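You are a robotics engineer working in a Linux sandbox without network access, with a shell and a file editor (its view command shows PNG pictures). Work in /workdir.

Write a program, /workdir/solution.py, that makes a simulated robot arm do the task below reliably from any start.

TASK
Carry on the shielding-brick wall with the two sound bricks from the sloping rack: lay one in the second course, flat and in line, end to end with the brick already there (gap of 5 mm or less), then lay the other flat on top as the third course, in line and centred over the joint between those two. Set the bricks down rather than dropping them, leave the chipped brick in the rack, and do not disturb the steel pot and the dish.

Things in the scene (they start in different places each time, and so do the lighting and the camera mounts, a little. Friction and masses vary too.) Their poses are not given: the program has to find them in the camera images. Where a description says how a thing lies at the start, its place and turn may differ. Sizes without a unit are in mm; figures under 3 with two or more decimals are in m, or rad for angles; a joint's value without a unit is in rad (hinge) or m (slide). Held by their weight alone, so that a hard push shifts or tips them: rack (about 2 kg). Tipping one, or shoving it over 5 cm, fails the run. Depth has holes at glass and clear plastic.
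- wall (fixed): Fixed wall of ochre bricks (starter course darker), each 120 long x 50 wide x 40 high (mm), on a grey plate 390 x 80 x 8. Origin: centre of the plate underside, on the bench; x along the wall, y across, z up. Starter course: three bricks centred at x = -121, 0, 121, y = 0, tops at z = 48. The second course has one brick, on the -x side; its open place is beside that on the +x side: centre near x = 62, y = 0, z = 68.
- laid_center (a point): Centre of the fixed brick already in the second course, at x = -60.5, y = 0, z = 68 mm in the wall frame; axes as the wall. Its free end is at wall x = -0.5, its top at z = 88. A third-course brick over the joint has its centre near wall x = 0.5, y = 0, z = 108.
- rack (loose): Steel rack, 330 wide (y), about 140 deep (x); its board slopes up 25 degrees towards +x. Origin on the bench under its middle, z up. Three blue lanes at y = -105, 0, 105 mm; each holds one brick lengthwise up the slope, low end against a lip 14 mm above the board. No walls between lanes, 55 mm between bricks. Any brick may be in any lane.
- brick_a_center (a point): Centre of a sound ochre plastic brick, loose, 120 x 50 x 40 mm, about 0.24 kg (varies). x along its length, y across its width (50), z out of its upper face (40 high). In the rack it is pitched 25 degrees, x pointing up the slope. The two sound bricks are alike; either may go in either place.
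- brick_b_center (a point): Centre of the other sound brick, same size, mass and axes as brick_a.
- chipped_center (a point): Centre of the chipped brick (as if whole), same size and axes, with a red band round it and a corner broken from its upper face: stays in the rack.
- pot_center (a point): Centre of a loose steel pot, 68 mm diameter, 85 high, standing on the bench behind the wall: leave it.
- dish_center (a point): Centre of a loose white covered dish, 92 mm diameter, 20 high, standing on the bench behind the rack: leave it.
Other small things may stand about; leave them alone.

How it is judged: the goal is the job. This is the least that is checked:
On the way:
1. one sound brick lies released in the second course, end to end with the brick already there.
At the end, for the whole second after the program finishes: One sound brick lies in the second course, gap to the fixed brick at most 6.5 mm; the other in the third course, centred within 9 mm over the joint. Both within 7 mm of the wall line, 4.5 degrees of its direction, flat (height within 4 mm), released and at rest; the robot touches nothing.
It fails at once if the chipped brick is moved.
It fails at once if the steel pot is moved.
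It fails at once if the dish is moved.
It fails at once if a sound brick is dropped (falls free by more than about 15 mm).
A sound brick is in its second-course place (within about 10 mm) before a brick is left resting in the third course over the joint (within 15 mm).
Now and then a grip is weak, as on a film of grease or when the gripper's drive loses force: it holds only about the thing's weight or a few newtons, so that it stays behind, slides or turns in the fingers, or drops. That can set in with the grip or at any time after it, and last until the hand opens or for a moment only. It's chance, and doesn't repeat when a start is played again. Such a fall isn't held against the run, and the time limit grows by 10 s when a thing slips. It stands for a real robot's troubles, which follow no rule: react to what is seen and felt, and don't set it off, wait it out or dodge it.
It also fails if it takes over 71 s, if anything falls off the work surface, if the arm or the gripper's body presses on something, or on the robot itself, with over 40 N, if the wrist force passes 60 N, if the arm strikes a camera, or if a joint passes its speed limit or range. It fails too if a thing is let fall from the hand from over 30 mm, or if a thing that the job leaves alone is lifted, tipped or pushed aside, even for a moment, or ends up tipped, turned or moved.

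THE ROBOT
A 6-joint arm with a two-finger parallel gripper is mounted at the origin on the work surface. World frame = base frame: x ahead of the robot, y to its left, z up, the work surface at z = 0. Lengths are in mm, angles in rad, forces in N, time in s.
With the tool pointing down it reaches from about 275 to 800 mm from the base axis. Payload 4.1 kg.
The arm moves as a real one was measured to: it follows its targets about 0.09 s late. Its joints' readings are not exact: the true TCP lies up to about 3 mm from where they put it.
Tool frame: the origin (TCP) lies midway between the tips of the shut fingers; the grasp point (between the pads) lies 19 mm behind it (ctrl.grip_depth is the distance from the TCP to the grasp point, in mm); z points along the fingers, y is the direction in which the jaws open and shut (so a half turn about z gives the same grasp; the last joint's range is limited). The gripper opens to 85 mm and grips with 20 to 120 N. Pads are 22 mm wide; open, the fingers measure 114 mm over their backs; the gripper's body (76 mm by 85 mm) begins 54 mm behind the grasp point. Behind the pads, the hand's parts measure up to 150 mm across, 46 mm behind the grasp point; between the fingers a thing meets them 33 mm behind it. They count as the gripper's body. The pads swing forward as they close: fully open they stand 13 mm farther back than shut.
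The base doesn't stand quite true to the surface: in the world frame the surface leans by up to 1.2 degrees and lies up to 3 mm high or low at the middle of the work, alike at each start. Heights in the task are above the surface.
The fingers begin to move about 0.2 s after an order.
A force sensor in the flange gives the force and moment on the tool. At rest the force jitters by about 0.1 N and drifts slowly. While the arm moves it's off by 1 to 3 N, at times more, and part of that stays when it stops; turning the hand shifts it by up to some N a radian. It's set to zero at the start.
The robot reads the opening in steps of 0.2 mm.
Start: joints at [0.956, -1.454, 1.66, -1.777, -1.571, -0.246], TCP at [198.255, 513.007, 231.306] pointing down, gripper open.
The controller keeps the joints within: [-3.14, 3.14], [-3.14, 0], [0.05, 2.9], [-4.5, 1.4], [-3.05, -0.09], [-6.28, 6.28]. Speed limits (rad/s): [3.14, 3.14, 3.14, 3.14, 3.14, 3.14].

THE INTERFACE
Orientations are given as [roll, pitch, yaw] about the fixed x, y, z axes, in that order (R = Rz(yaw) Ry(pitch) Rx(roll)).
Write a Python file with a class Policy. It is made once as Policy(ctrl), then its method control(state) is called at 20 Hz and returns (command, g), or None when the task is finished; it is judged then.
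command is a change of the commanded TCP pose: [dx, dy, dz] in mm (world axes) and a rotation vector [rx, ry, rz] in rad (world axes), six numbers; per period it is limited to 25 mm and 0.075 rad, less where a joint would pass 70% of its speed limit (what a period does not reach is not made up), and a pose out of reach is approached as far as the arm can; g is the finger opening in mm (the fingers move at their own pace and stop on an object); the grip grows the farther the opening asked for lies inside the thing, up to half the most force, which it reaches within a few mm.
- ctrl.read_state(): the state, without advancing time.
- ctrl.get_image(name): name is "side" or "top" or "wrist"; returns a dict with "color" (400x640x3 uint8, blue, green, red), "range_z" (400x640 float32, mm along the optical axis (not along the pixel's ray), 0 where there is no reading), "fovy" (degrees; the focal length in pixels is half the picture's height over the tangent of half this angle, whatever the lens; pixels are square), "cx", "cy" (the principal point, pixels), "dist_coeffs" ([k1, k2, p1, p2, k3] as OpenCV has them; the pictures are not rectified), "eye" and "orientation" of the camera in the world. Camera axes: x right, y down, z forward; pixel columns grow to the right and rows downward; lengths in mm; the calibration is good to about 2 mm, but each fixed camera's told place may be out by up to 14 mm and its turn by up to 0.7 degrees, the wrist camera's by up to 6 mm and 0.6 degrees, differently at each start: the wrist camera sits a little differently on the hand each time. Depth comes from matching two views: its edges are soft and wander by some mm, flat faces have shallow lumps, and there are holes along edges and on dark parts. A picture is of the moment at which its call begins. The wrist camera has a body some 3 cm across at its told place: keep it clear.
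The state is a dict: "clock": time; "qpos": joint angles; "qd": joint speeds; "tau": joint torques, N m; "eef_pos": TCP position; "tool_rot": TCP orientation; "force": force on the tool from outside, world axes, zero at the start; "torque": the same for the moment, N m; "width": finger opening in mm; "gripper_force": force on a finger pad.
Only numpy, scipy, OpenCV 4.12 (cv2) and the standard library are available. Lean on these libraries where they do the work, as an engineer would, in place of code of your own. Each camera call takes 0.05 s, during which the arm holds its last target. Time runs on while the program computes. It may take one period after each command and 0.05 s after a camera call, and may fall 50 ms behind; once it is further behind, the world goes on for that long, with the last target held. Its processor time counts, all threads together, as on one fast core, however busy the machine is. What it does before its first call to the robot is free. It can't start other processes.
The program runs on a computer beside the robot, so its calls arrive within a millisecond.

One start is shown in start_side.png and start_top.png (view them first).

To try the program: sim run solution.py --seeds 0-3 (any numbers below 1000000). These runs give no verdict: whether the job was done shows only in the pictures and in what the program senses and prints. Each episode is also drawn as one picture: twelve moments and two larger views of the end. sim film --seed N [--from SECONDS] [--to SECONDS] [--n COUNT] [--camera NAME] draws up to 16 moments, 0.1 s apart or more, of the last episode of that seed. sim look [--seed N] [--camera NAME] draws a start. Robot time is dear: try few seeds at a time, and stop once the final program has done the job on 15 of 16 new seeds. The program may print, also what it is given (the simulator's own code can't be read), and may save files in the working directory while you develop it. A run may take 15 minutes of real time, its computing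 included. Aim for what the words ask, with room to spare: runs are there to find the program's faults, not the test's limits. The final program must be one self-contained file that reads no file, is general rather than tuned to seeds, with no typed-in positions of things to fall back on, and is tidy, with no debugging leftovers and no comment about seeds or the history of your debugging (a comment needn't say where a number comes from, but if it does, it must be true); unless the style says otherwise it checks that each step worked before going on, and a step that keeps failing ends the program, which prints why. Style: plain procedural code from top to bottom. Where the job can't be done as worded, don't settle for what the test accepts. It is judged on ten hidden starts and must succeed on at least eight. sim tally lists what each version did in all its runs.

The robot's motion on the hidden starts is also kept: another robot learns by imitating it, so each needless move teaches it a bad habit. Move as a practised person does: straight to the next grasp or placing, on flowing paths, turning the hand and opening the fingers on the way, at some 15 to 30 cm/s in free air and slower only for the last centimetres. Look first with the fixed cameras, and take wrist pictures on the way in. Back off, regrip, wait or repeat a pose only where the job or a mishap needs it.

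View /workdir/start_side.png

View /workdir/start_top.png

```bash
cd /workdir; ls -la; sim --help; sim run --help; sim look --help; sim film --help; python3 -c "import numpy,scipy,cv2;print(numpy.__version__,scipy.__version__,cv2.__version__)"; nproc
```

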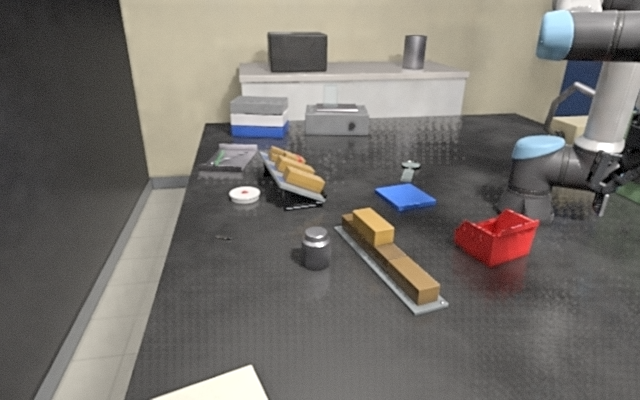

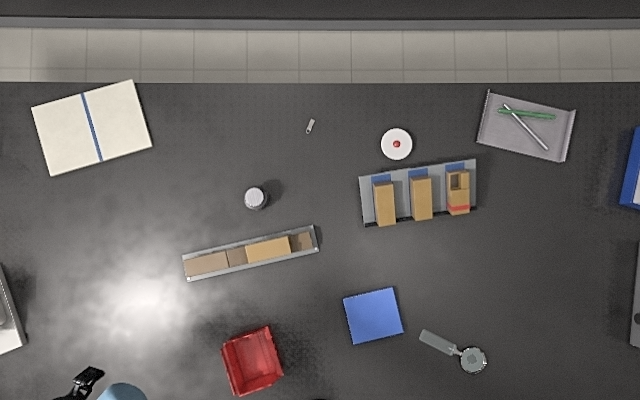

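```text
total 696
drwxr-xr-x  3 agent agent   4096 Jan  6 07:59 .
drwxr-xr-x 23 root  root    4096 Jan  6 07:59 ..
drwxr-xr-x  2 agent agent   4096 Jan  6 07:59 pics
-rw-r--r--  1 agent agent 360855 Jan  1  1970 start_side.png
-rw-r--r--  1 agent agent 333919 Jan  1  1970 start_top.png
usage: sim [-h] {run,look,film,tally} ...

positional arguments:
  {run,look,film,tally}

options:
  -h, --help            show this help message and exit
usage: sim run [-h] [--seeds SEEDS] [--film] program

positional arguments:
  program

options:
  -h, --help     show this help message and exit
  --seeds SEEDS
  --film
usage: sim look [-h] [--seed SEED] [--camera CAMERA]

options:
  -h, --help       show this help message and exit
  --seed SEED
  --camera CAMERA
usage: sim film [-h] [--seed SEED] [--from START] [--to STOP] [--n N]
                [--camera CAMERA]

options:
  -h, --help       show this help message and exit
  --seed SEED
  --from START
  --to STOP
  --n N
  --camera CAMERA
2.3.5 1.16.1 4.12.0
4
```

```bash
cd /workdir; mkdir -p data; cat > cap.py <<'E'
import numpy as np, pickle, os, time
class Policy:
    def __init__(s, ctrl):
        s.c=ctrl
        print([a for a in dir(ctrl) if not a.startswith('_')], ctrl.grip_depth)
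    def control(s, st):
        d={n:s.c.get_image(n) for n in ('top','side','wrist')}
        d['st']=st
        n=len([f for f in os.listdir('/workdir/data') if f.startswith('cap')])
        pickle.dump(d,open(f'/workdir/data/cap{n}.pkl','wb'))
        print(n,st)
        for k in ('top','side','wrist'): print(k,{a:b for a,b in d[k].items() if a not in('color','range_z')})
        return None
E
sim run cap.py --seeds 0-5; ls data pics
```

```text
seed 0: ran (1.45 s)
  peaks (forces smoothed over 0.04 s; joint_speed as a share of its limit): {'wrist_N': 0.03, 'joint_speed': 0.0}
  printed:
    ['MotionError', 'get_image', 'grip_depth', 'read_state'] 18.700000000000003
    3 {'clock': 0.0, 'qpos': array([ 0.955884, -1.453512,  1.660032, -1.777296, -1.5708  , -0.246132]), 'qd': array([ 0.00101071, -0.0006718 , -0.0014513 , -0.0004963 , -0.00112147,
            0.0002223 ]), 'tau': array([-1.36556416e-01, -2.71645212e+01, -2.27748339e+01, -2.54881385e+00,
            6.32721263e-03,  2.10251338e-03]), 'eef_pos': array([198.25571705, 512.99314204, 231.29665076]), 'tool_rot': array([-3.14159126e+00,  2.06091810e-05,  1.20201600e+00]), 'force': array([0., 0., 0.]), 'torque': array([-7.81701398e-05, -1.09987884e-03,  6.65328149e-04]), 'gripper_force': 0.0, 'width': 85.34}
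    top {'fovy': 51.682972642000024, 'cx': 321.45183874603214, 'cy': 198.05379670490197, 'dist_coeffs': array([0.02550179, 0.        , 0.        , 0.        , 0.        ]), 'eye': array([ 558.14650838,   10.60348424, 1211.7146061 ]), 'orientation': array([-3.06216126, -0.02107713, -1.58376565])}
    side {'fovy': 49.53514462146844, 'cx': 315.20543621276033, 'cy': 202.44353573752335, 'dist_coeffs': array([0.02872479, 0.        , 0.        , 0.        , 0.        ]), 'eye': array([ 780.76840466, 1035.04425564,  505.48007687]), 'orientation': array([-1.96757165, -0.02836941,  3.02705296])}
    wrist {'fovy': 48.71480345806227, 'cx': 315.58965366212243, 'cy': 203.97377085824783, 'dist_coeffs': array([-0.0718843,  0.       ,  0.       ,  0.       ,  0.       ]), 'eye': array([212.13431537, 593.29430107, 373.5286196 ]), 'orientation': array([ 2.83007680e+00, -1.42179418e-03, -3.69575049e-01])}
seed 1: ran (1.45 s)
  peaks (forces smoothed over 0.04 s; joint_speed as a share of its limit): {'wrist_N': 0.03, 'joint_speed': 0.0}
  printed:
    ['MotionError', 'get_image', 'grip_depth', 'read_state'] 18.700000000000003
    1 {'clock': 0.0, 'qpos': array([ 0.955908, -1.453488,  1.660008, -1.777308, -1.5708  , -0.246096]), 'qd': array([-0.00013747,  0.00013759, -0.00120641,  0.00012563,  0.00207355,
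            0.00167104]), 'tau': array([-1.35426216e-01, -2.71713555e+01, -2.27722544e+01, -2.54803985e+00,
            1.20864622e-02,  4.87119518e-03]), 'eef_pos': array([198.25114137, 513.00885442, 231.29665703]), 'tool_rot': array([3.14159112e+00, 8.97078027e-06, 1.20200400e+00]), 'force': array([0., 0., 0.]), 'torque': array([0.01274822, 0.00849832, 0.00480367]), 'gripper_force': 0.0, 'width': 85.34}
    top {'fovy': 51.682972642000024, 'cx': 321.45183874603214, 'cy': 198.05379670490197, 'dist_coeffs': array([0.02550179, 0.        , 0.        , 0.        , 0.        ]), 'eye': array([ 529.9507639 ,   24.17687273, 1226.98391685]), 'orientation': array([-3.05275931, -0.01291658, -1.59095103])}
    side {'fovy': 49.53514462146844, 'cx': 315.20543621276033, 'cy': 202.44353573752335, 'dist_coeffs': array([0.02872479, 0.        , 0.        , 0.        , 0.        ]), 'eye': array([ 780.29941822, 1049.19976244,  521.66463513]), 'orientation': array([-1.97212073,  0.01489685,  3.00344579])}
    wrist {'fovy': 48.71480345806227, 'cx': 315.58965366212243, 'cy': 203.97377085824783, 'dist_coeffs': array([-0.0718843,  0.       ,  0.       ,  0.       ,  0.       ]), 'eye': array([212.13267206, 593.2951219 , 373.52836426]), 'orientation': array([ 2.83007680e+00, -1.42179418e-03, -3.69575049e-01])}
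seed 2: ran (1.45 s)
  peaks (forces smoothed over 0.04 s; joint_speed as a share of its limit): {'wrist_N': 0.03, 'joint_speed': 0.0}
  printed:
    ['MotionError', 'get_image', 'grip_depth', 'read_state'] 18.700000000000003
    2 {'clock': 0.0, 'qpos': array([ 0.95592 , -1.453488,  1.66002 , -1.777296, -1.570812, -0.246072]), 'qd': array([-0.00034452, -0.00089906,  0.00126728,  0.00079379,  0.00126903,
           -0.00099857]), 'tau': array([-1.36537693e-01, -2.71759496e+01, -2.27750376e+01, -2.54891775e+00,
            6.80012428e-03, -3.73646045e-03]), 'eef_pos': array([198.24332358, 513.00319306, 231.28965316]), 'tool_rot': array([3.14158533e+00, 3.51709395e-05, 1.20199200e+00]), 'force': array([0., 0., 0.]), 'torque': array([-0.0001957 ,  0.00185204,  0.00139661]), 'gripper_force': 0.0, 'width': 85.34}
    top {'fovy': 51.682972642000024, 'cx': 321.45183874603214, 'cy': 198.05379670490197, 'dist_coeffs': array([0.02550179, 0.        , 0.        , 0.        , 0.        ]), 'eye': array([ 548.32599537,   37.13146797, 1242.4387834 ]), 'orientation': array([-3.05458441, -0.04353543, -1.55973408])}
    side {'fovy': 49.53514462146844, 'cx': 315.20543621276033, 'cy': 202.44353573752335, 'dist_coeffs': array([0.02872479, 0.        , 0.        , 0.        , 0.        ]), 'eye': array([ 779.71010994, 1057.66339642,  545.12342183]), 'orientation': array([-1.99126641, -0.00516281,  3.0363897 ])}
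    wrist {'fovy': 48.71480345806227, 'cx': 315.58965366212243, 'cy': 203.97377085824783, 'dist_coeffs': array([-0.0718843,  0.       ,  0.       ,  0.       ,  0.       ]), 'eye': array([212.1223955 , 593.29913296, 373.52384464]), 'orientation': array([ 2.83007680e+00, -1.42179418e-03, -3.69575049e-01])}
seed 3: ran (1.45 s)
  peaks (forces smoothed over 0.04 s; joint_speed as a share of its limit): {'wrist_N': 0.03, 'joint_speed': 0.0}
  printed:
    ['MotionError', 'get_image', 'grip_depth', 'read_state'] 18.700000000000003
    0 {'clock': 0.0, 'qpos': array([ 0.955908, -1.453488,  1.659996, -1.777296, -1.570776, -0.246096]), 'qd': array([-6.17958356e-04,  6.74481177e-04,  3.93134694e-04,  1.12430131e-03,
           -6.50354100e-05, -6.08658839e-04]), 'tau': array([-1.40899807e-01, -2.71836682e+01, -2.27762117e+01, -2.54307060e+00,
            9.25952270e-03, -7.29619090e-04]), 'eef_pos': array([198.24633803, 513.01342748, 231.30126113]), 'tool_rot': array([-3.14157091e+00,  3.12391348e-06,  1.20200400e+00]), 'force': array([0., 0., 0.]), 'torque': array([-0.01003597,  0.00157191,  0.00765067]), 'gripper_force': 0.0, 'width': 85.34}
    top {'fovy': 51.682972642000024, 'cx': 321.45183874603214, 'cy': 198.05379670490197, 'dist_coeffs': array([0.02550179, 0.        , 0.        , 0.        , 0.        ]), 'eye': array([ 561.45872778,   21.57422929, 1239.66315685]), 'orientation': array([-3.08751235, -0.01518364, -1.54706357])}
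    side {'fovy': 49.53514462146844, 'cx': 315.20543621276033, 'cy': 202.44353573752335, 'dist_coeffs': array([0.02872479, 0.        , 0.        , 0.        , 0.        ]), 'eye': array([ 760.1619647 , 1066.65018438,  509.45723555]), 'orientation': array([-1.93465669, -0.00871994,  3.02469672])}
    wrist {'fovy': 48.71480345806227, 'cx': 315.58965366212243, 'cy': 203.97377085824783, 'dist_coeffs': array([-0.0718843,  0.       ,  0.       ,  0.       ,  0.       ]), 'eye': array([212.13058612, 593.29649733, 373.52898776]), 'orientation': array([ 2.83007680e+00, -1.42179418e-03, -3.69575049e-01])}
seed 4: ran (1.45 s)
  peaks (forces smoothed over 0.04 s; joint_speed as a share of its limit): {'wrist_N': 0.03, 'joint_speed': 0.0}
  printed:
    ['MotionError', 'get_image', 'grip_depth', 'read_state'] 18.700000000000003
    5 {'clock': 0.0, 'qpos': array([ 0.955908, -1.453488,  1.660008, -1.777284, -1.570788, -0.246096]), 'qd': array([-1.03384671e-06,  2.38069700e-04, -2.60837557e-04, -5.46404268e-04,
           -5.03369253e-04,  6.17255655e-04]), 'tau': array([-1.37446614e-01, -2.71799935e+01, -2.27762351e+01, -2.54685094e+00,
            2.13913504e-03, -2.83423621e-03]), 'eef_pos': array([198.24467629, 513.00538721, 231.29425717]), 'tool_rot': array([-3.14157670e+00,  2.93242485e-05,  1.20200400e+00]), 'force': array([0., 0., 0.]), 'torque': array([ 0.0017803 , -0.00332976,  0.01558163]), 'gripper_force': 0.0, 'width': 85.34}
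    top {'fovy': 51.682972642000024, 'cx': 321.45183874603214, 'cy': 198.05379670490197, 'dist_coeffs': array([0.02550179, 0.        , 0.        , 0.        , 0.        ]), 'eye': array([ 534.12539485,   10.6429087 , 1224.79638183]), 'orientation': array([-3.04802436e+00, -1.31721406e-03, -1.56285428e+00])}
    side {'fovy': 49.53514462146844, 'cx': 315.20543621276033, 'cy': 202.44353573752335, 'dist_coeffs': array([0.02872479, 0.        , 0.        , 0.        , 0.        ]), 'eye': array([ 795.31510276, 1018.466045  ,  536.72689998]), 'orientation': array([-1.98208125, -0.0146612 ,  2.98456995])}
    wrist {'fovy': 48.71480345806227, 'cx': 315.58965366212243, 'cy': 203.97377085824783, 'dist_coeffs': array([-0.0718843,  0.       ,  0.       ,  0.       ,  0.       ]), 'eye': array([212.13548896, 593.29372547, 373.52883722]), 'orientation': array([ 2.83007680e+00, -1.42179418e-03, -3.69575049e-01])}
seed 5: ran (1.45 s)
  peaks (forces smoothed over 0.04 s; joint_speed as a share of its limit): {'wrist_N': 0.03, 'joint_speed': 0.0}
  printed:
    ['MotionError', 'get_image', 'grip_depth', 'read_state'] 18.700000000000003
    4 {'clock': 0.0, 'qpos': array([ 0.955908, -1.453512,  1.660008, -1.77732 , -1.570788, -0.24612 ]), 'qd': array([ 0.0006316 ,  0.0015972 , -0.00059804, -0.0012872 ,  0.00077469,
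            0.0001962 ]), 'tau': array([-1.36931091e-01, -2.71895456e+01, -2.27814553e+01, -2.54444877e+00,
            7.40311330e-04,  2.44420832e-03]), 'eef_pos': array([198.24940842, 513.01208785, 231.31065892]), 'tool_rot': array([-3.14159132e+00, -2.88680376e-05,  1.20202800e+00]), 'force': array([0., 0., 0.]), 'torque': array([-0.01499562, -0.00527413, -0.00127934]), 'gripper_force': 0.0, 'width': 85.34}
    top {'fovy': 51.682972642000024, 'cx': 321.45183874603214, 'cy': 198.05379670490197, 'dist_coeffs': array([0.02550179, 0.        , 0.        , 0.        , 0.        ]), 'eye': array([ 545.80401713,   32.58492279, 1215.33129168]), 'orientation': array([-3.0655215 , -0.03689259, -1.59214682])}
    side {'fovy': 49.53514462146844, 'cx': 315.20543621276033, 'cy': 202.44353573752335, 'dist_coeffs': array([0.02872479, 0.        , 0.        , 0.        , 0.        ]), 'eye': array([ 758.27724479, 1046.02941345,  530.28716683]), 'orientation': array([-1.96392536,  0.02176804,  3.01823769])}
    wrist {'fovy': 48.71480345806227, 'cx': 315.58965366212243, 'cy': 203.97377085824783, 'dist_coeffs': array([-0.0718843,  0.       ,  0.       ,  0.       ,  0.       ]), 'eye': array([212.12317037, 593.29888206, 373.52431558]), 'orientation': array([ 2.83007680e+00, -1.42179418e-03, -3.69575049e-01])}
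6 run
data:
cap0.pkl
cap1.pkl
cap2.pkl
cap3.pkl
cap4.pkl
cap5.pkl

pics:
```

```bash
cd /workdir; cat > v.py <<'E'
import pickle,cv2,numpy as np
D=[pickle.load(open(f'data/cap{i}.pkl','rb')) for i in range(6)]
for n in('top','side'):
    cv2.imwrite(f'pics/all_{n}.png',np.vstack([np.hstack([D[2*r+c][n]['color'] for c in range(2)]) for r in range(3)]))
d=D[0]
def col(z,lo,hi):
    im=cv2.applyColorMap(np.clip((z-lo)/(hi-lo)*255,0,255).astype('u1'),cv2.COLORMAP_TURBO); im[z==0]=0; return im
cv2.imwrite('pics/d.png',np.vstack([np.hstack([d[n]['color'],col(d[n]['range_z'],*r)]) for n,r in(('top',(1080,1280)),('side',(600,1600)),('wrist',(250,500)))]))
E
python3 v.py
```

View /workdir/pics/all_top.png

View /workdir/pics/all_side.png

View /workdir/pics/d.png

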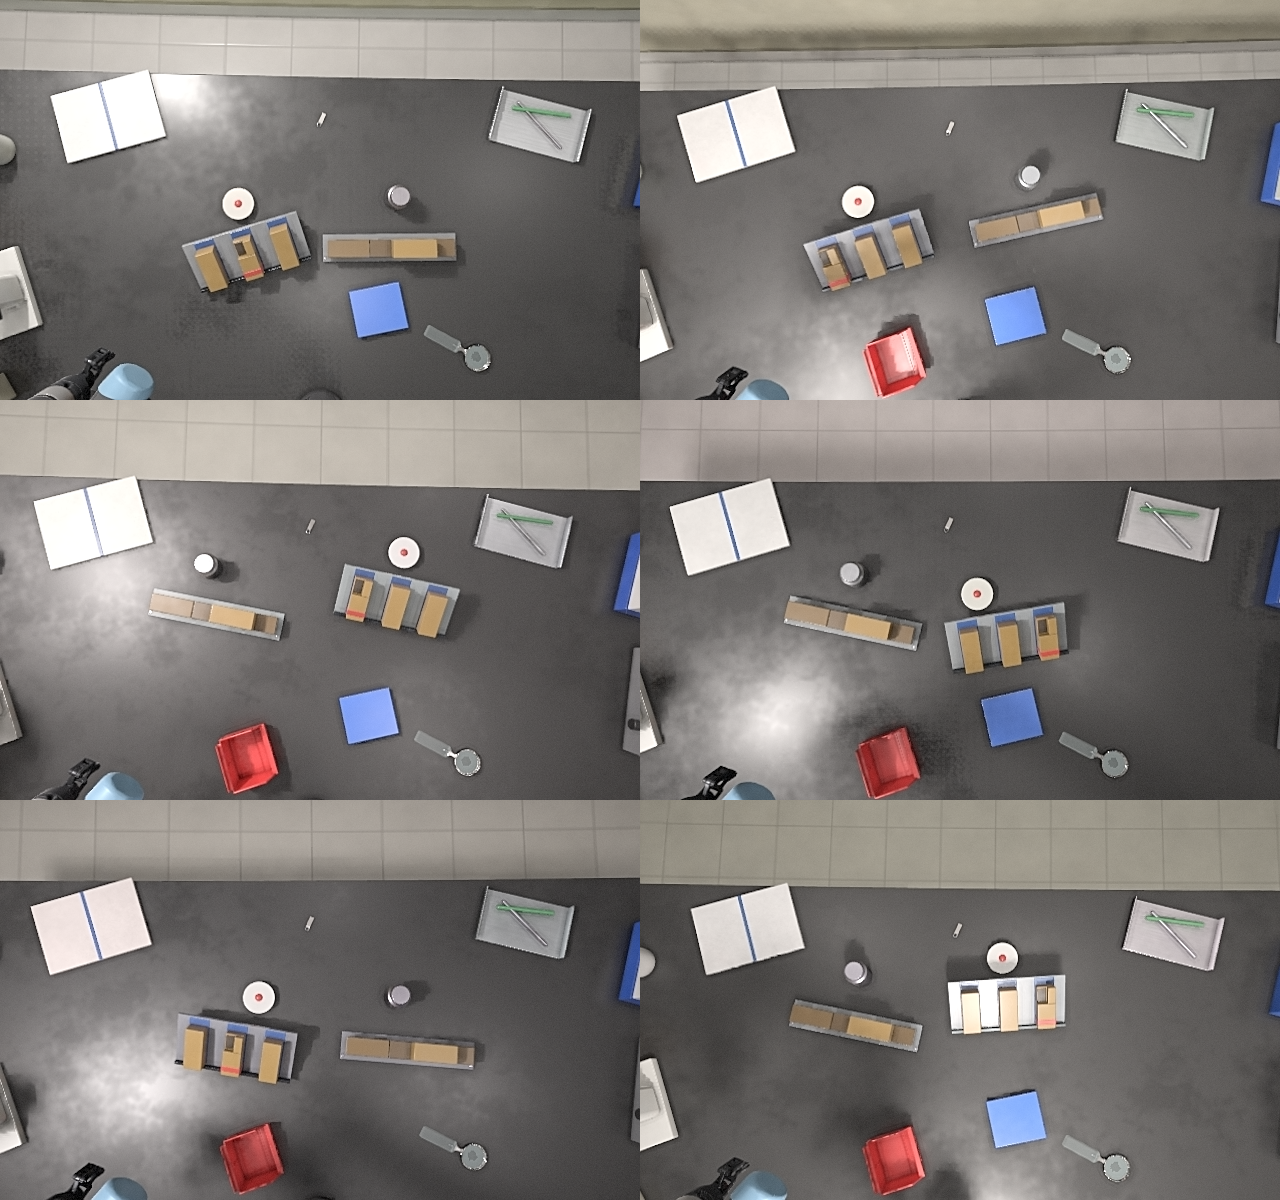

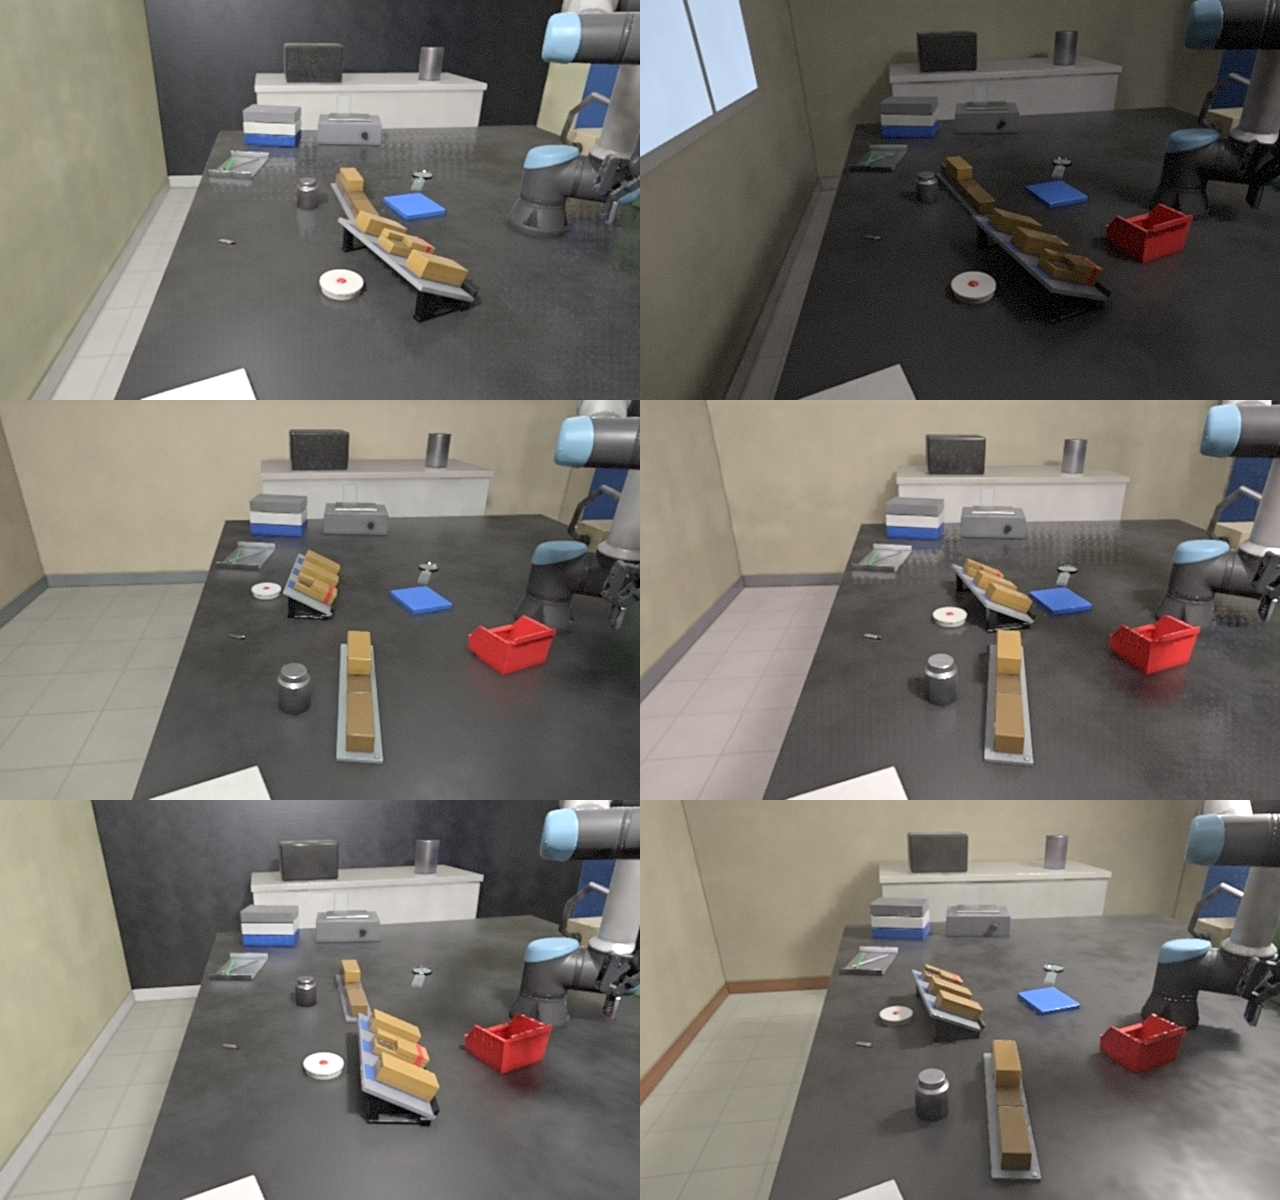

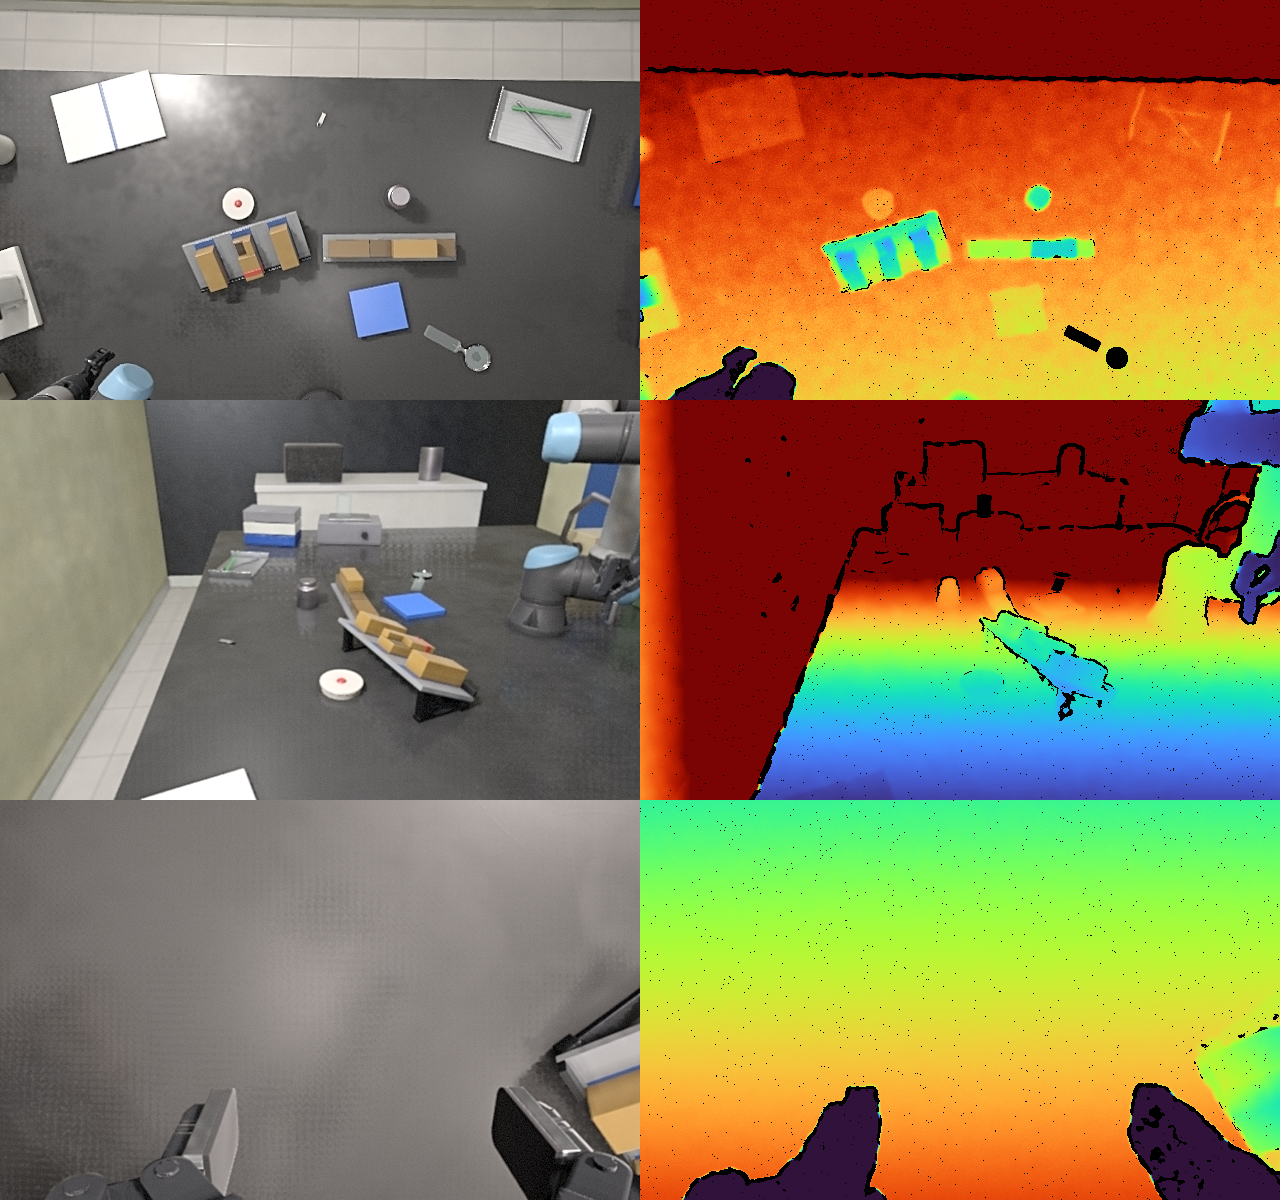

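```bash
cd /workdir; cat > v2.py <<'E'
import pickle,cv2,numpy as np
from scipy.spatial.transform import Rotation as Rot
def cloud(im):
    h,w=im['range_z'].shape; f=h/2/np.tan(np.radians(im['fovy'])/2)
    K=np.array([[f,0,im['cx']],[0,f,im['cy']],[0,0,1]])
    u,v=np.meshgrid(np.arange(w),np.arange(h))
    r=cv2.undistortPoints(np.stack([u,v],-1).reshape(-1,1,2).astype('f4'),K,im['dist_coeffs']).reshape(h,w,2)
    P=np.dstack([r,np.ones((h,w))])*im['range_z'][...,None]
    return P@Rot.from_euler('xyz',im['orientation']).as_matrix().T+im['eye']
rows=[]
for i in range(6):
    d=pickle.load(open(f'data/cap{i}.pkl','rb')); im=d['top']; P=cloud(im)
    m=(im['range_z']>0)&(abs(P[...,2])<40)&(P[...,0]>250)&(P[...,0]<850)&(abs(P[...,1])<600)
    Q=P[m]; A=np.c_[Q[:,:2]-[550,0],np.ones(len(Q))]; k=np.ones(len(Q),bool)
    for t in(15,8,5,4): c=np.linalg.lstsq(A[k],Q[k,2],rcond=None)[0]; k=abs(A@c-Q[:,2])<t
    print(i,np.degrees(c[:2]),c[2],(A@c-Q[:,2])[k].std())
    H=P[...,2]-(P[...,:2]-[550,0])@c[:2]-c[2]
    hsv=cv2.cvtColor(im['color'],cv2.COLOR_BGR2HSV)
    o=(hsv[...,0]>10)&(hsv[...,0]<28)&(hsv[...,1]>45)&(H>25)&(H<160)
    n,l,s,_=cv2.connectedComponentsWithStats(o.astype('u1'))
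    for j in range(1,n):
        if s[j,4]>60:
            q=P[l==j]; print('  ',s[j,4],q.mean(0).round(),np.round(cv2.minAreaRect(q[:,:2].astype('f4'))[1]),np.percentile(H[l==j],[5,50,95]).round(),np.percentile(hsv[l==j],[5,50,95],axis=0).T.tolist())
    hc=cv2.applyColorMap(np.clip(H*2,0,255).astype('u1'),cv2.COLORMAP_TURBO)
    rows.append(cv2.resize(np.hstack([im['color'][140:300,140:490],hc[140:300,140:490]]),None,fx=2,fy=2))
    im=d['wrist'];P=cloud(im);Q=P[:230,:500][im['range_z'][:230,:500]>0];A=np.c_[Q[:,:2]-[550,0],np.ones(len(Q))];c=np.linalg.lstsq(A,Q[:,2],rcond=None)[0];print('  wrist',np.degrees(c[:2]),c[2],(A@c-Q[:,2]).std())
cv2.imwrite('pics/a.png',np.vstack([rows[0],rows[1],rows[4],rows[5]]))
cv2.imwrite('pics/b.png',np.vstack([np.hstack([pickle.load(open(f'data/cap{2*r+c}.pkl','rb'))['wrist']['color'] for c in range(2)]) for r in range(3)]))
E
python3 v2.py
```

View /workdir/pics/a.png

View /workdir/pics/b.png

```text
0 [-0.49510424 -1.57646636] 2.439397352194593 2.046728232247149
   890 [483. 105.  86.] [131.  66.] [ 50.  88. 110.] [[16.0, 18.0, 18.0], [58.0, 109.0, 119.0], [85.9, 171.0, 195.54999999999995]]
   649 [464. 208.  87.] [97. 60.] [ 69.  90. 109.] [[14.0, 17.0, 18.0], [57.0, 101.0, 121.0], [82.4, 170.0, 205.60000000000002]]
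   2254 [ 488. -195.   67.] [ 59. 365.] [34. 50. 89.] [[15.0, 16.0, 18.0], [56.0, 82.0, 110.0], [116.0, 165.0, 197.0]]
   925 [421. 306.  81.] [124.  66.] [ 52.  87. 111.] [[15.0, 18.0, 18.0], [58.0, 111.0, 120.0], [94.2, 172.0, 197.0]]
  wrist [-0.57414479 -1.02505945] 1.3221038123507836 0.819773881083929
1 [-0.52080199 -0.59102933] -8.729486925219375 2.051406270679315
   2101 [ 569. -206.   53.] [ 57. 368.] [36. 50. 91.] [[15.0, 16.0, 17.0], [54.0, 79.0, 94.0], [137.0, 178.0, 225.0]]
   827 [505. 161.  77.] [121.  60.] [ 52.  88. 113.] [[15.0, 17.0, 18.0], [56.0, 99.0, 110.0], [118.0, 172.0, 199.0]]
   882 [474. 261.  76.] [118.  68.] [ 51.  88. 113.] [[14.0, 17.0, 17.0], [57.0, 87.0, 98.0], [108.05000000000001, 186.0, 210.0]]
   614 [458. 361.  78.] [93. 61.] [ 66.  90. 110.] [[12.0, 16.0, 17.0], [52.0, 86.0, 106.0], [97.0, 167.5, 213.70000000000005]]
   77 [393. 349.  43.] [13. 63.] [31. 57. 70.] [[11.0, 14.0, 16.0], [48.0, 74.0, 100.2], [102.0, 167.0, 195.0]]
  wrist [-0.44937059 -1.03083514] -0.1469322604582748 0.8283572883712426
2 [-0.11429598 -0.97295984] 11.44621142656657 2.0381001734513737
   644 [ 659. -121.  103.] [60. 93.] [ 65.  90. 106.] [[13.0, 17.0, 18.0], [53.0, 98.0, 117.0], [101.0, 195.0, 207.0]]
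   913 [ 626. -218.  101.] [ 64. 118.] [ 53.  88. 111.] [[15.0, 17.0, 18.0], [54.0, 105.0, 113.0], [114.0, 194.0, 199.0]]
   984 [ 606. -319.  100.] [ 68. 120.] [ 43.  85. 112.] [[14.0, 17.0, 18.0], [57.0, 103.0, 112.0], [105.0, 188.0, 194.0]]
   402 [621. 396.  53.] [113.  42.] [44. 49. 53.] [[14.0, 14.0, 15.0], [46.0, 50.0, 58.94999999999999], [163.15, 212.0, 220.0]]
   1261 [590. 219.  75.] [225.  53.] [40. 73. 91.] [[14.0, 17.0, 17.0], [49.0, 83.0, 97.0], [97.0, 215.0, 223.0]]
   69 [ 595. -110.   67.] [61. 10.] [32. 57. 68.] [[11.0, 15.0, 16.599999999999994], [60.6, 92.0, 113.19999999999999], [52.4, 203.0, 217.6]]
  wrist [-0.00837146 -1.03638661] 2.853528846492201 0.8266766472529935
3 [-0.52475424 -1.00723039] 6.634471243279319 2.012862274117907
   2217 [586. 295.  61.] [367.  55.] [38. 51. 89.] [[15.0, 16.0, 18.0], [53.0, 74.0, 100.0], [91.0, 175.0, 206.0]]
   700 [ 551. -245.  101.] [93. 63.] [ 70.  91. 109.] [[14.0, 18.0, 18.0], [58.95, 108.5, 129.0], [88.0, 173.0, 186.0]]
   877 [ 520. -144.   95.] [123.  64.] [ 43.  89. 111.] [[16.0, 18.0, 18.0], [61.0, 116.0, 124.0], [99.0, 177.0, 182.0]]
   861 [504. -39.  93.] [122.  62.] [ 47.  88. 112.] [[15.0, 18.0, 18.0], [57.0, 113.0, 122.0], [91.0, 176.0, 184.0]]
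   67 [ 482. -255.   72.] [61. 14.] [36. 65. 72.] [[11.0, 15.0, 17.0], [62.6, 92.0, 123.69999999999999], [69.0, 177.0, 195.39999999999998]]
  wrist [-0.76426038 -0.88053561] -3.628127479674541 0.8244168686290606
4 [-0.4139866  -1.06217878] -7.1701311903640415 2.0420563137735797
   884 [501. 337.  71.] [ 68. 121.] [ 48.  85. 110.] [[13.0, 17.0, 18.0], [62.150000000000006, 106.0, 117.0], [95.15, 205.0, 211.0]]
   618 [493. 233.  77.] [59. 92.] [ 65.  89. 110.] [[12.0, 17.0, 18.0], [53.0, 99.0, 118.14999999999998], [97.85, 198.0, 210.0]]
   2198 [ 481. -257.   57.] [372.  56.] [36. 49. 91.] [[14.0, 16.0, 17.0], [54.0, 84.0, 95.0], [104.0, 154.0, 189.0]]
   846 [461. 133.  77.] [ 66. 124.] [ 45.  90. 113.] [[14.0, 18.0, 18.0], [62.0, 107.0, 116.75], [96.0, 197.0, 203.0]]
   61 [426. 247.  42.] [49. 16.] [27. 56. 68.] [[11.0, 15.0, 16.0], [63.0, 82.0, 109.0], [122.0, 198.0, 219.0]]
  wrist [-0.20530808 -0.95176242] -2.8253800553562534 0.832585255793474
5 [-0.49974314 -0.92106651] -9.32559102180996 2.0504839745128733
   526 [ 629. -227.   84.] [94. 52.] [ 75.  90. 107.] [[13.0, 17.0, 17.0], [52.0, 78.0, 119.75], [95.0, 230.0, 247.0]]
   626 [ 611. -125.   81.] [120.  49.] [ 63.  89. 111.] [[15.0, 16.0, 17.0], [48.0, 58.0, 67.75], [106.75, 250.0, 255.0]]
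   2146 [565. 319.  45.] [368.  58.] [35. 50. 90.] [[15.0, 16.0, 18.0], [60.0, 92.0, 110.0], [111.0, 139.0, 192.0]]
   62 [ 566. -230.   51.] [11. 53.] [36. 60. 71.] [[11.0, 14.5, 17.0], [59.0, 70.0, 90.0], [164.0, 241.0, 247.0]]
  wrist [-0.44718785 -1.05233874] -4.813954202431695 0.8323098449727178
```

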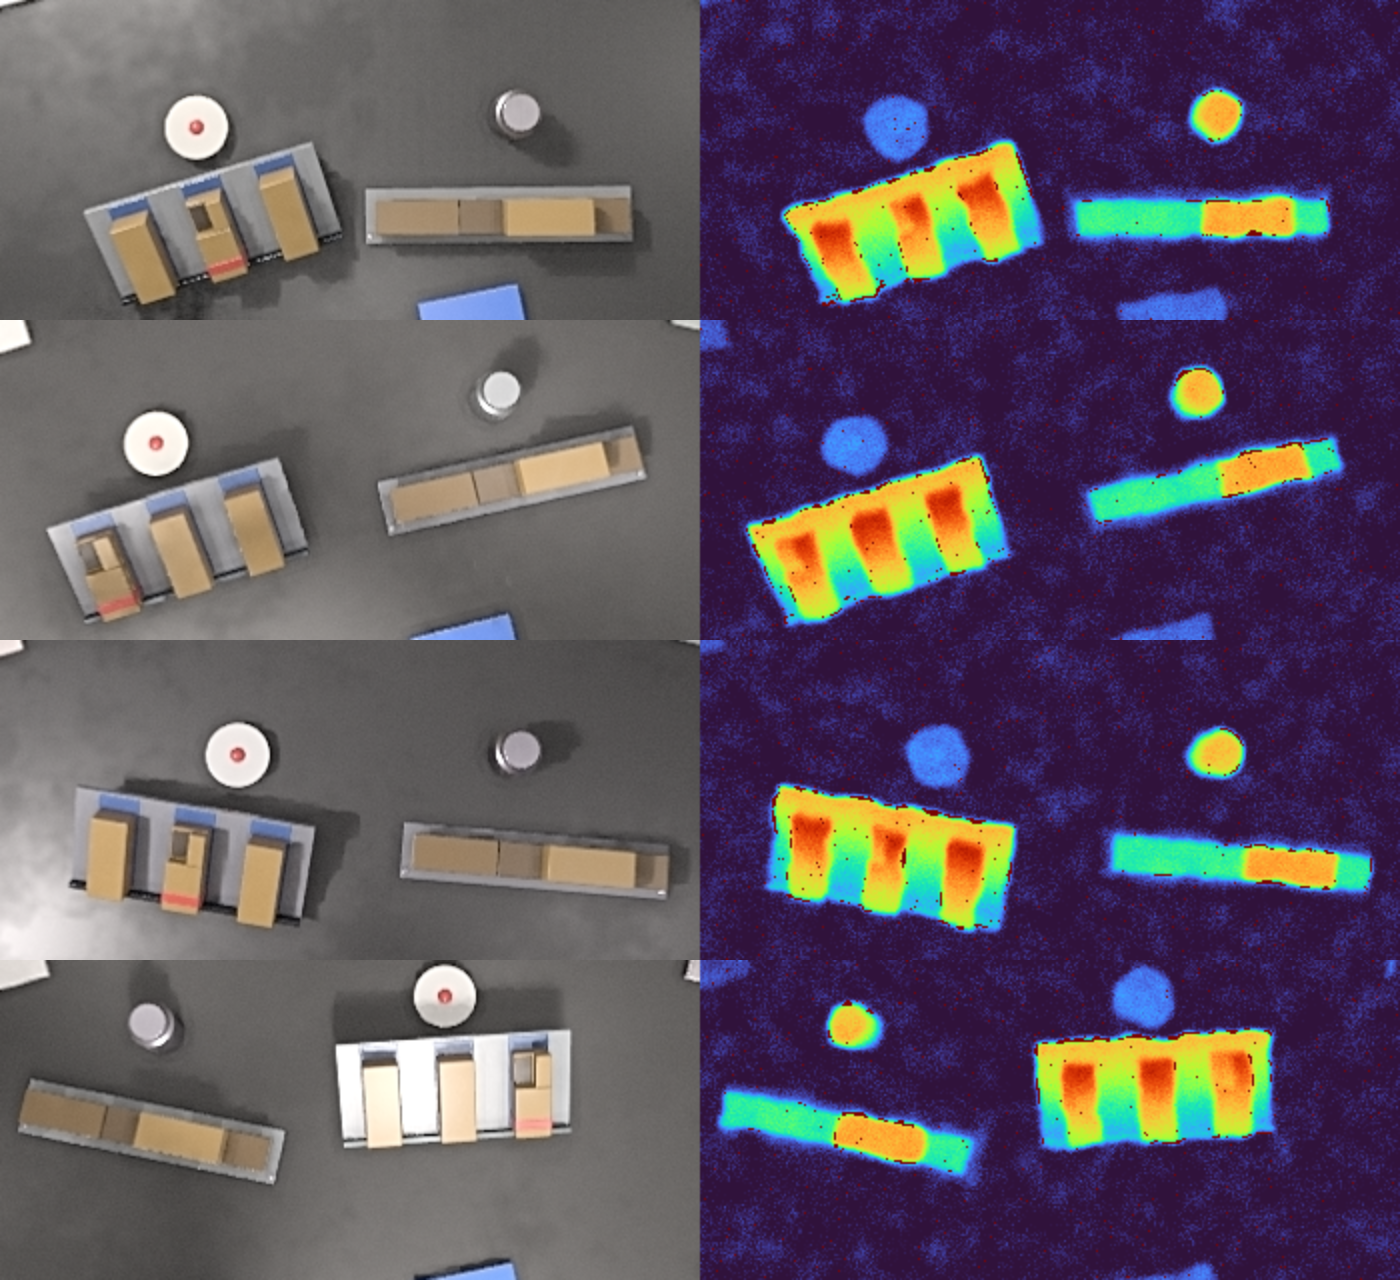

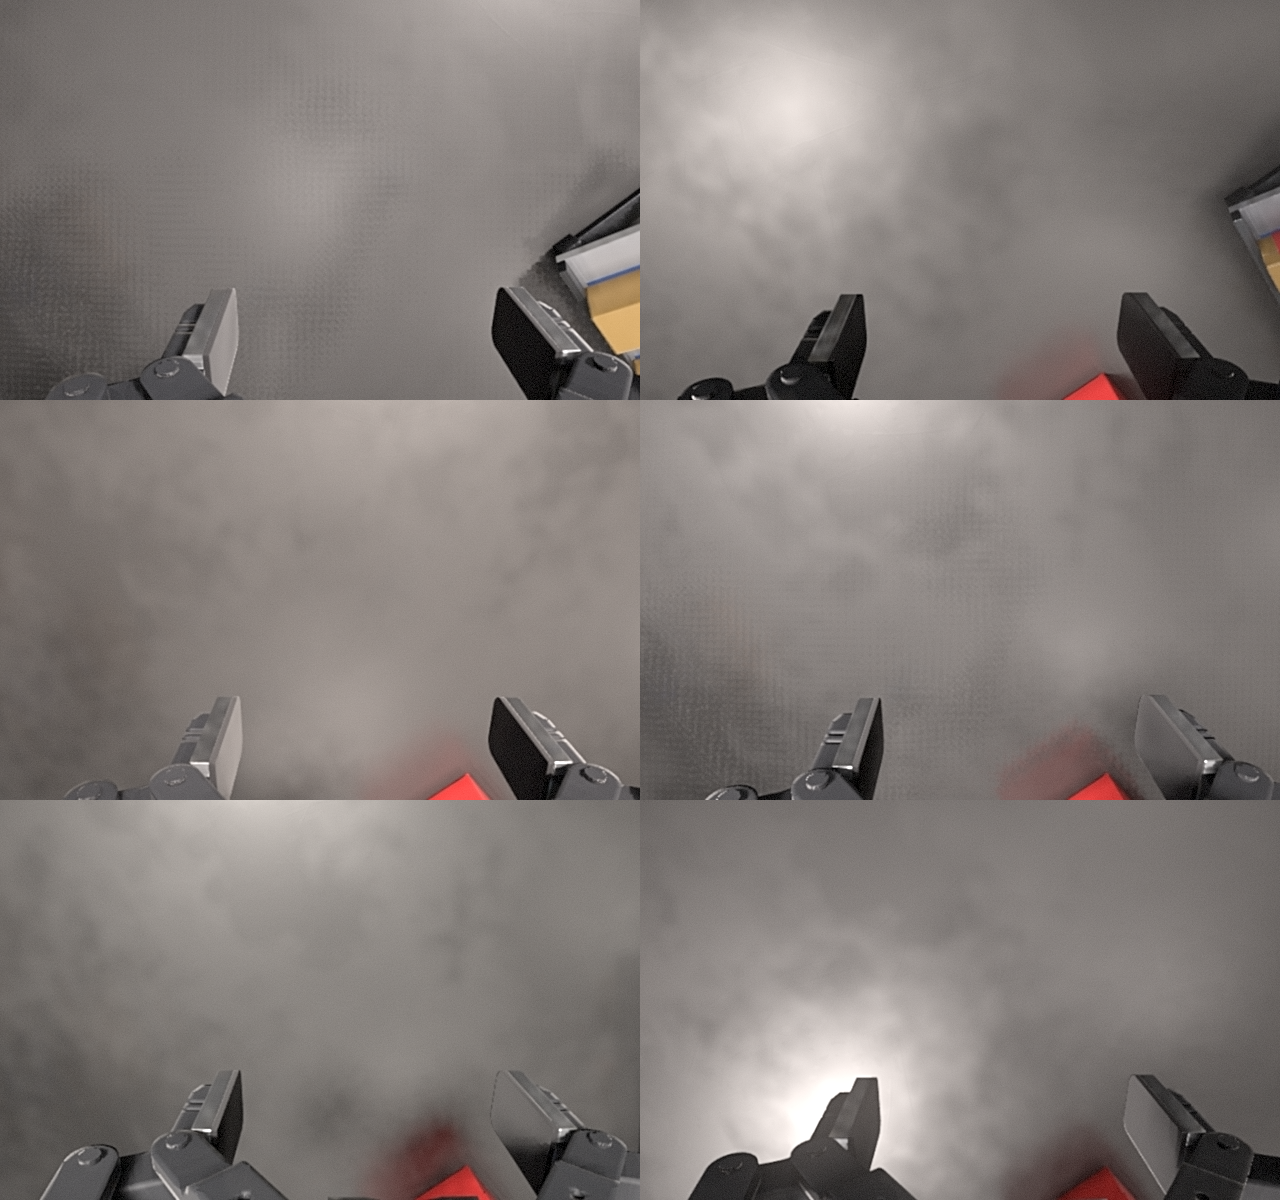

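```bash
cd /workdir; cat > perc.py <<'E'
from types import SimpleNamespace

import cv2
import numpy as np
from scipy.optimize import least_squares
from scipy.spatial.transform import Rotation

LENGTH, WIDTH, HEIGHT = 120.0, 50.0, 40.0
SLOPE = np.radians(25)
LANES = (-105.0, 0.0, 105.0)
RACK_FACE_Z = 88.0
WORK_X, WORK_Y = (200.0, 880.0), (-640.0, 640.0)


def pose(p=(0, 0, 0), rotvec=(0, 0, 0)):
    T = np.eye(4)
    T[:3, :3] = Rotation.from_rotvec(rotvec).as_matrix()
    T[:3, 3] = p
    return T

def pose_rpy(p, rpy):
    return pose(p, Rotation.from_euler("xyz", rpy).as_rotvec())

def to_world(T, points):
    return points @ T[:3, :3].T + T[:3, 3]

def to_local(T, points):
    return (points - T[:3, 3]) @ T[:3, :3]

RAYS = {}
def picture(raw, name):
    rows, cols = raw["range_z"].shape
    f = rows / 2 / np.tan(np.radians(raw["fovy"]) / 2)
    K = np.array([[f, 0, raw["cx"]], [0, f, raw["cy"]], [0, 0, 1]])
    if name not in RAYS:
        pixels = np.dstack(np.meshgrid(np.arange(cols), np.arange(rows))).astype(np.float32)
        rays = cv2.undistortPoints(pixels.reshape(-1, 1, 2), K, raw["dist_coeffs"])
        RAYS[name] = np.dstack([rays.reshape(rows, cols, 2), np.ones((rows, cols), np.float32)])
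    return SimpleNamespace(color=raw["color"], depth=raw["range_z"], K=K, dist=raw["dist_coeffs"], rays=RAYS[name],
                           eye=pose_rpy(raw["eye"], raw["orientation"]))

def cloud(pic, step=1):
    depth = pic.depth[::step, ::step]
    seen = depth > 0
    return to_world(pic.eye, pic.rays[::step, ::step][seen] * depth[seen, None]), pic.color[::step, ::step][seen]

def fit_bench(points):
    middle = np.array([np.mean(WORK_X), np.mean(WORK_Y)])
    A = np.c_[points[:, :2] - middle, np.ones(len(points))]
    c = np.array([0, 0, np.median(points[:, 2])])
    for band in (20, 10, 5, 4):
        near = np.abs(A @ c - points[:, 2]) < band
        c = np.linalg.lstsq(A[near], points[near, 2], rcond=None)[0]
    return pose((*middle, c[2]), (c[1], -c[0], 0))

def step(inside): return np.clip(0.5 + inside / 12, 0, 1)
def slab(x, y, lx, ly): return step(lx / 2 - np.abs(x)) * step(ly / 2 - np.abs(y))

def wall_shape(x, y):
    return 48 * slab(x, y, 362, WIDTH) + HEIGHT * slab(x + 60.5, y, LENGTH, WIDTH)

def rack_shape(x, y):
    thick = HEIGHT / np.cos(SLOPE)
    board = (RACK_FACE_Z - thick + x * np.tan(SLOPE)) * slab(x - 20, y, 148, 330)
    return board + thick * sum(slab(x - 4, y - lane, 117, WIDTH) for lane in LANES)

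def match_shape(points, shape, half):
    cell = 8.0
    origin = points[:, :2].min(0) - 200
    ij = np.rint((points[:, :2] - origin) / cell).astype(int)
    size = ij.max(0) + 26
    flat = ij[:, 0] * size[1] + ij[:, 1]
    heights = np.bincount(flat, np.clip(points[:, 2], 0, 150), size.prod()) / np.maximum(np.bincount(flat, minlength=size.prod()), 1)
    heights = heights.reshape(size).astype(np.float32)
    gx, gy = np.mgrid[-26:27, -26:27] * cell
    best = []
    for yaw in np.radians(np.arange(-180, 180, 8)):
        x, y = gx * np.cos(yaw) + gy * np.sin(yaw), gy * np.cos(yaw) - gx * np.sin(yaw)
        mask = ((np.abs(x) < half[0]) & (np.abs(y) < half[1])).astype(np.float32)
        cost = cv2.matchTemplate(heights, shape(x, y).astype(np.float32), cv2.TM_SQDIFF, mask=mask) / mask.sum()
        low, _, (j, i), _ = cv2.minMaxLoc(cost)
        best.append((low, *(origin + (np.array([i, j]) + 26) * cell), yaw))
    start = min(best)[1:]
    frame = lambda q: pose((q[0], q[1], 0), (0, 0, q[2]))
    near = points[np.all(np.abs(to_local(frame(start), points)[:, :2]) < half, axis=1)]
    def misfit(q):
        x, y, z = to_local(frame(q), near).T
        return shape(x, y) - z
    fit = least_squares(misfit, start, loss="soft_l1", f_scale=5, x_scale=(1, 1, 0.01), max_nfev=15)
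    return frame(fit.x), np.mean(np.abs(fit.fun))

def redness(colors):
    b, g, r = colors.astype(float).T
    return ((r - g) > 2 * (g - b) + 15)

def survey(pic):
    points, colors = cloud(pic)
    keep = (points[:, 0] > WORK_X[0]) & (points[:, 0] < WORK_X[1]) & (np.abs(points[:, 1]) < WORK_Y[1])
    points, colors = points[keep], colors[keep]
    bench = fit_bench(points[::7])
    points = to_local(bench, points)
    wall, e1 = match_shape(points, wall_shape, (200, 50))
    rack, e2 = match_shape(points, rack_shape, (100, 175))
    faces = [rack @ pose((0, lane, RACK_FACE_Z), (0, -SLOPE, 0)) for lane in LANES]
    red = points[redness(colors)]
    counts = [int(np.all(np.abs(to_local(f, red)) < (70, 35, 25), axis=1).sum()) for f in faces]
    bench[2, 3] = 0
    return bench, bench @ wall, [bench @ f for f in faces], counts, e1, e2
E
cat > t1.py <<'E'
from perc import *
import pickle,time
cv2.setNumThreads(1)
np.set_printoptions(precision=1,suppress=True)
for i in range(6):
    d=pickle.load(open(f'data/cap{i}.pkl','rb')); t=time.process_time()
    b,w,f,c,e1,e2=survey(picture(d['top'],'top'))
    print(w[:3,3],np.degrees(np.arctan2(w[1,0],w[0,0])).round(1),f[1][:3,3],np.degrees(np.arctan2(f[1][1,0],f[1][0,0])).round(1),c,round(e1,1),round(e2,1),time.process_time()-t)
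E
OPENBLAS_NUM_THREADS=1 python3 t1.py
```

```text
[ 486.1 -197.4    5.9] 91.9 [445.1 205.1  83.2] 18.8 [0, 100, 0] 5.2 11.5 0.334781722
[ 569.2 -213.3    1.9] 101.3 [470.5 261.8  85.9] 15.8 [4, 14, 117] 5.3 5.5 0.30341713299999995
[603.9 295.2  -5.2] 79.5 [ 622.4 -219.5   91.7] -11.0 [0, 0, 99] 5.2 5.5 0.30453675300000005
[584.2 299.7  -5.7] 77.6 [ 514.1 -143.4   90.8] 9.7 [116, 0, 0] 5.1 4.3 0.31703224800000007
[ 478.8 -261.9    5.3] 84.3 [475.3 237.9  84.1] -10.8 [0, 113, 0] 4.6 4.9 0.2621163089999998
[565.7 324.   -5.5] 79.2 [ 607.3 -120.9   89.4] 4.7 [102, 0, 0] 5.0 4.5 0.29541518600000005
```

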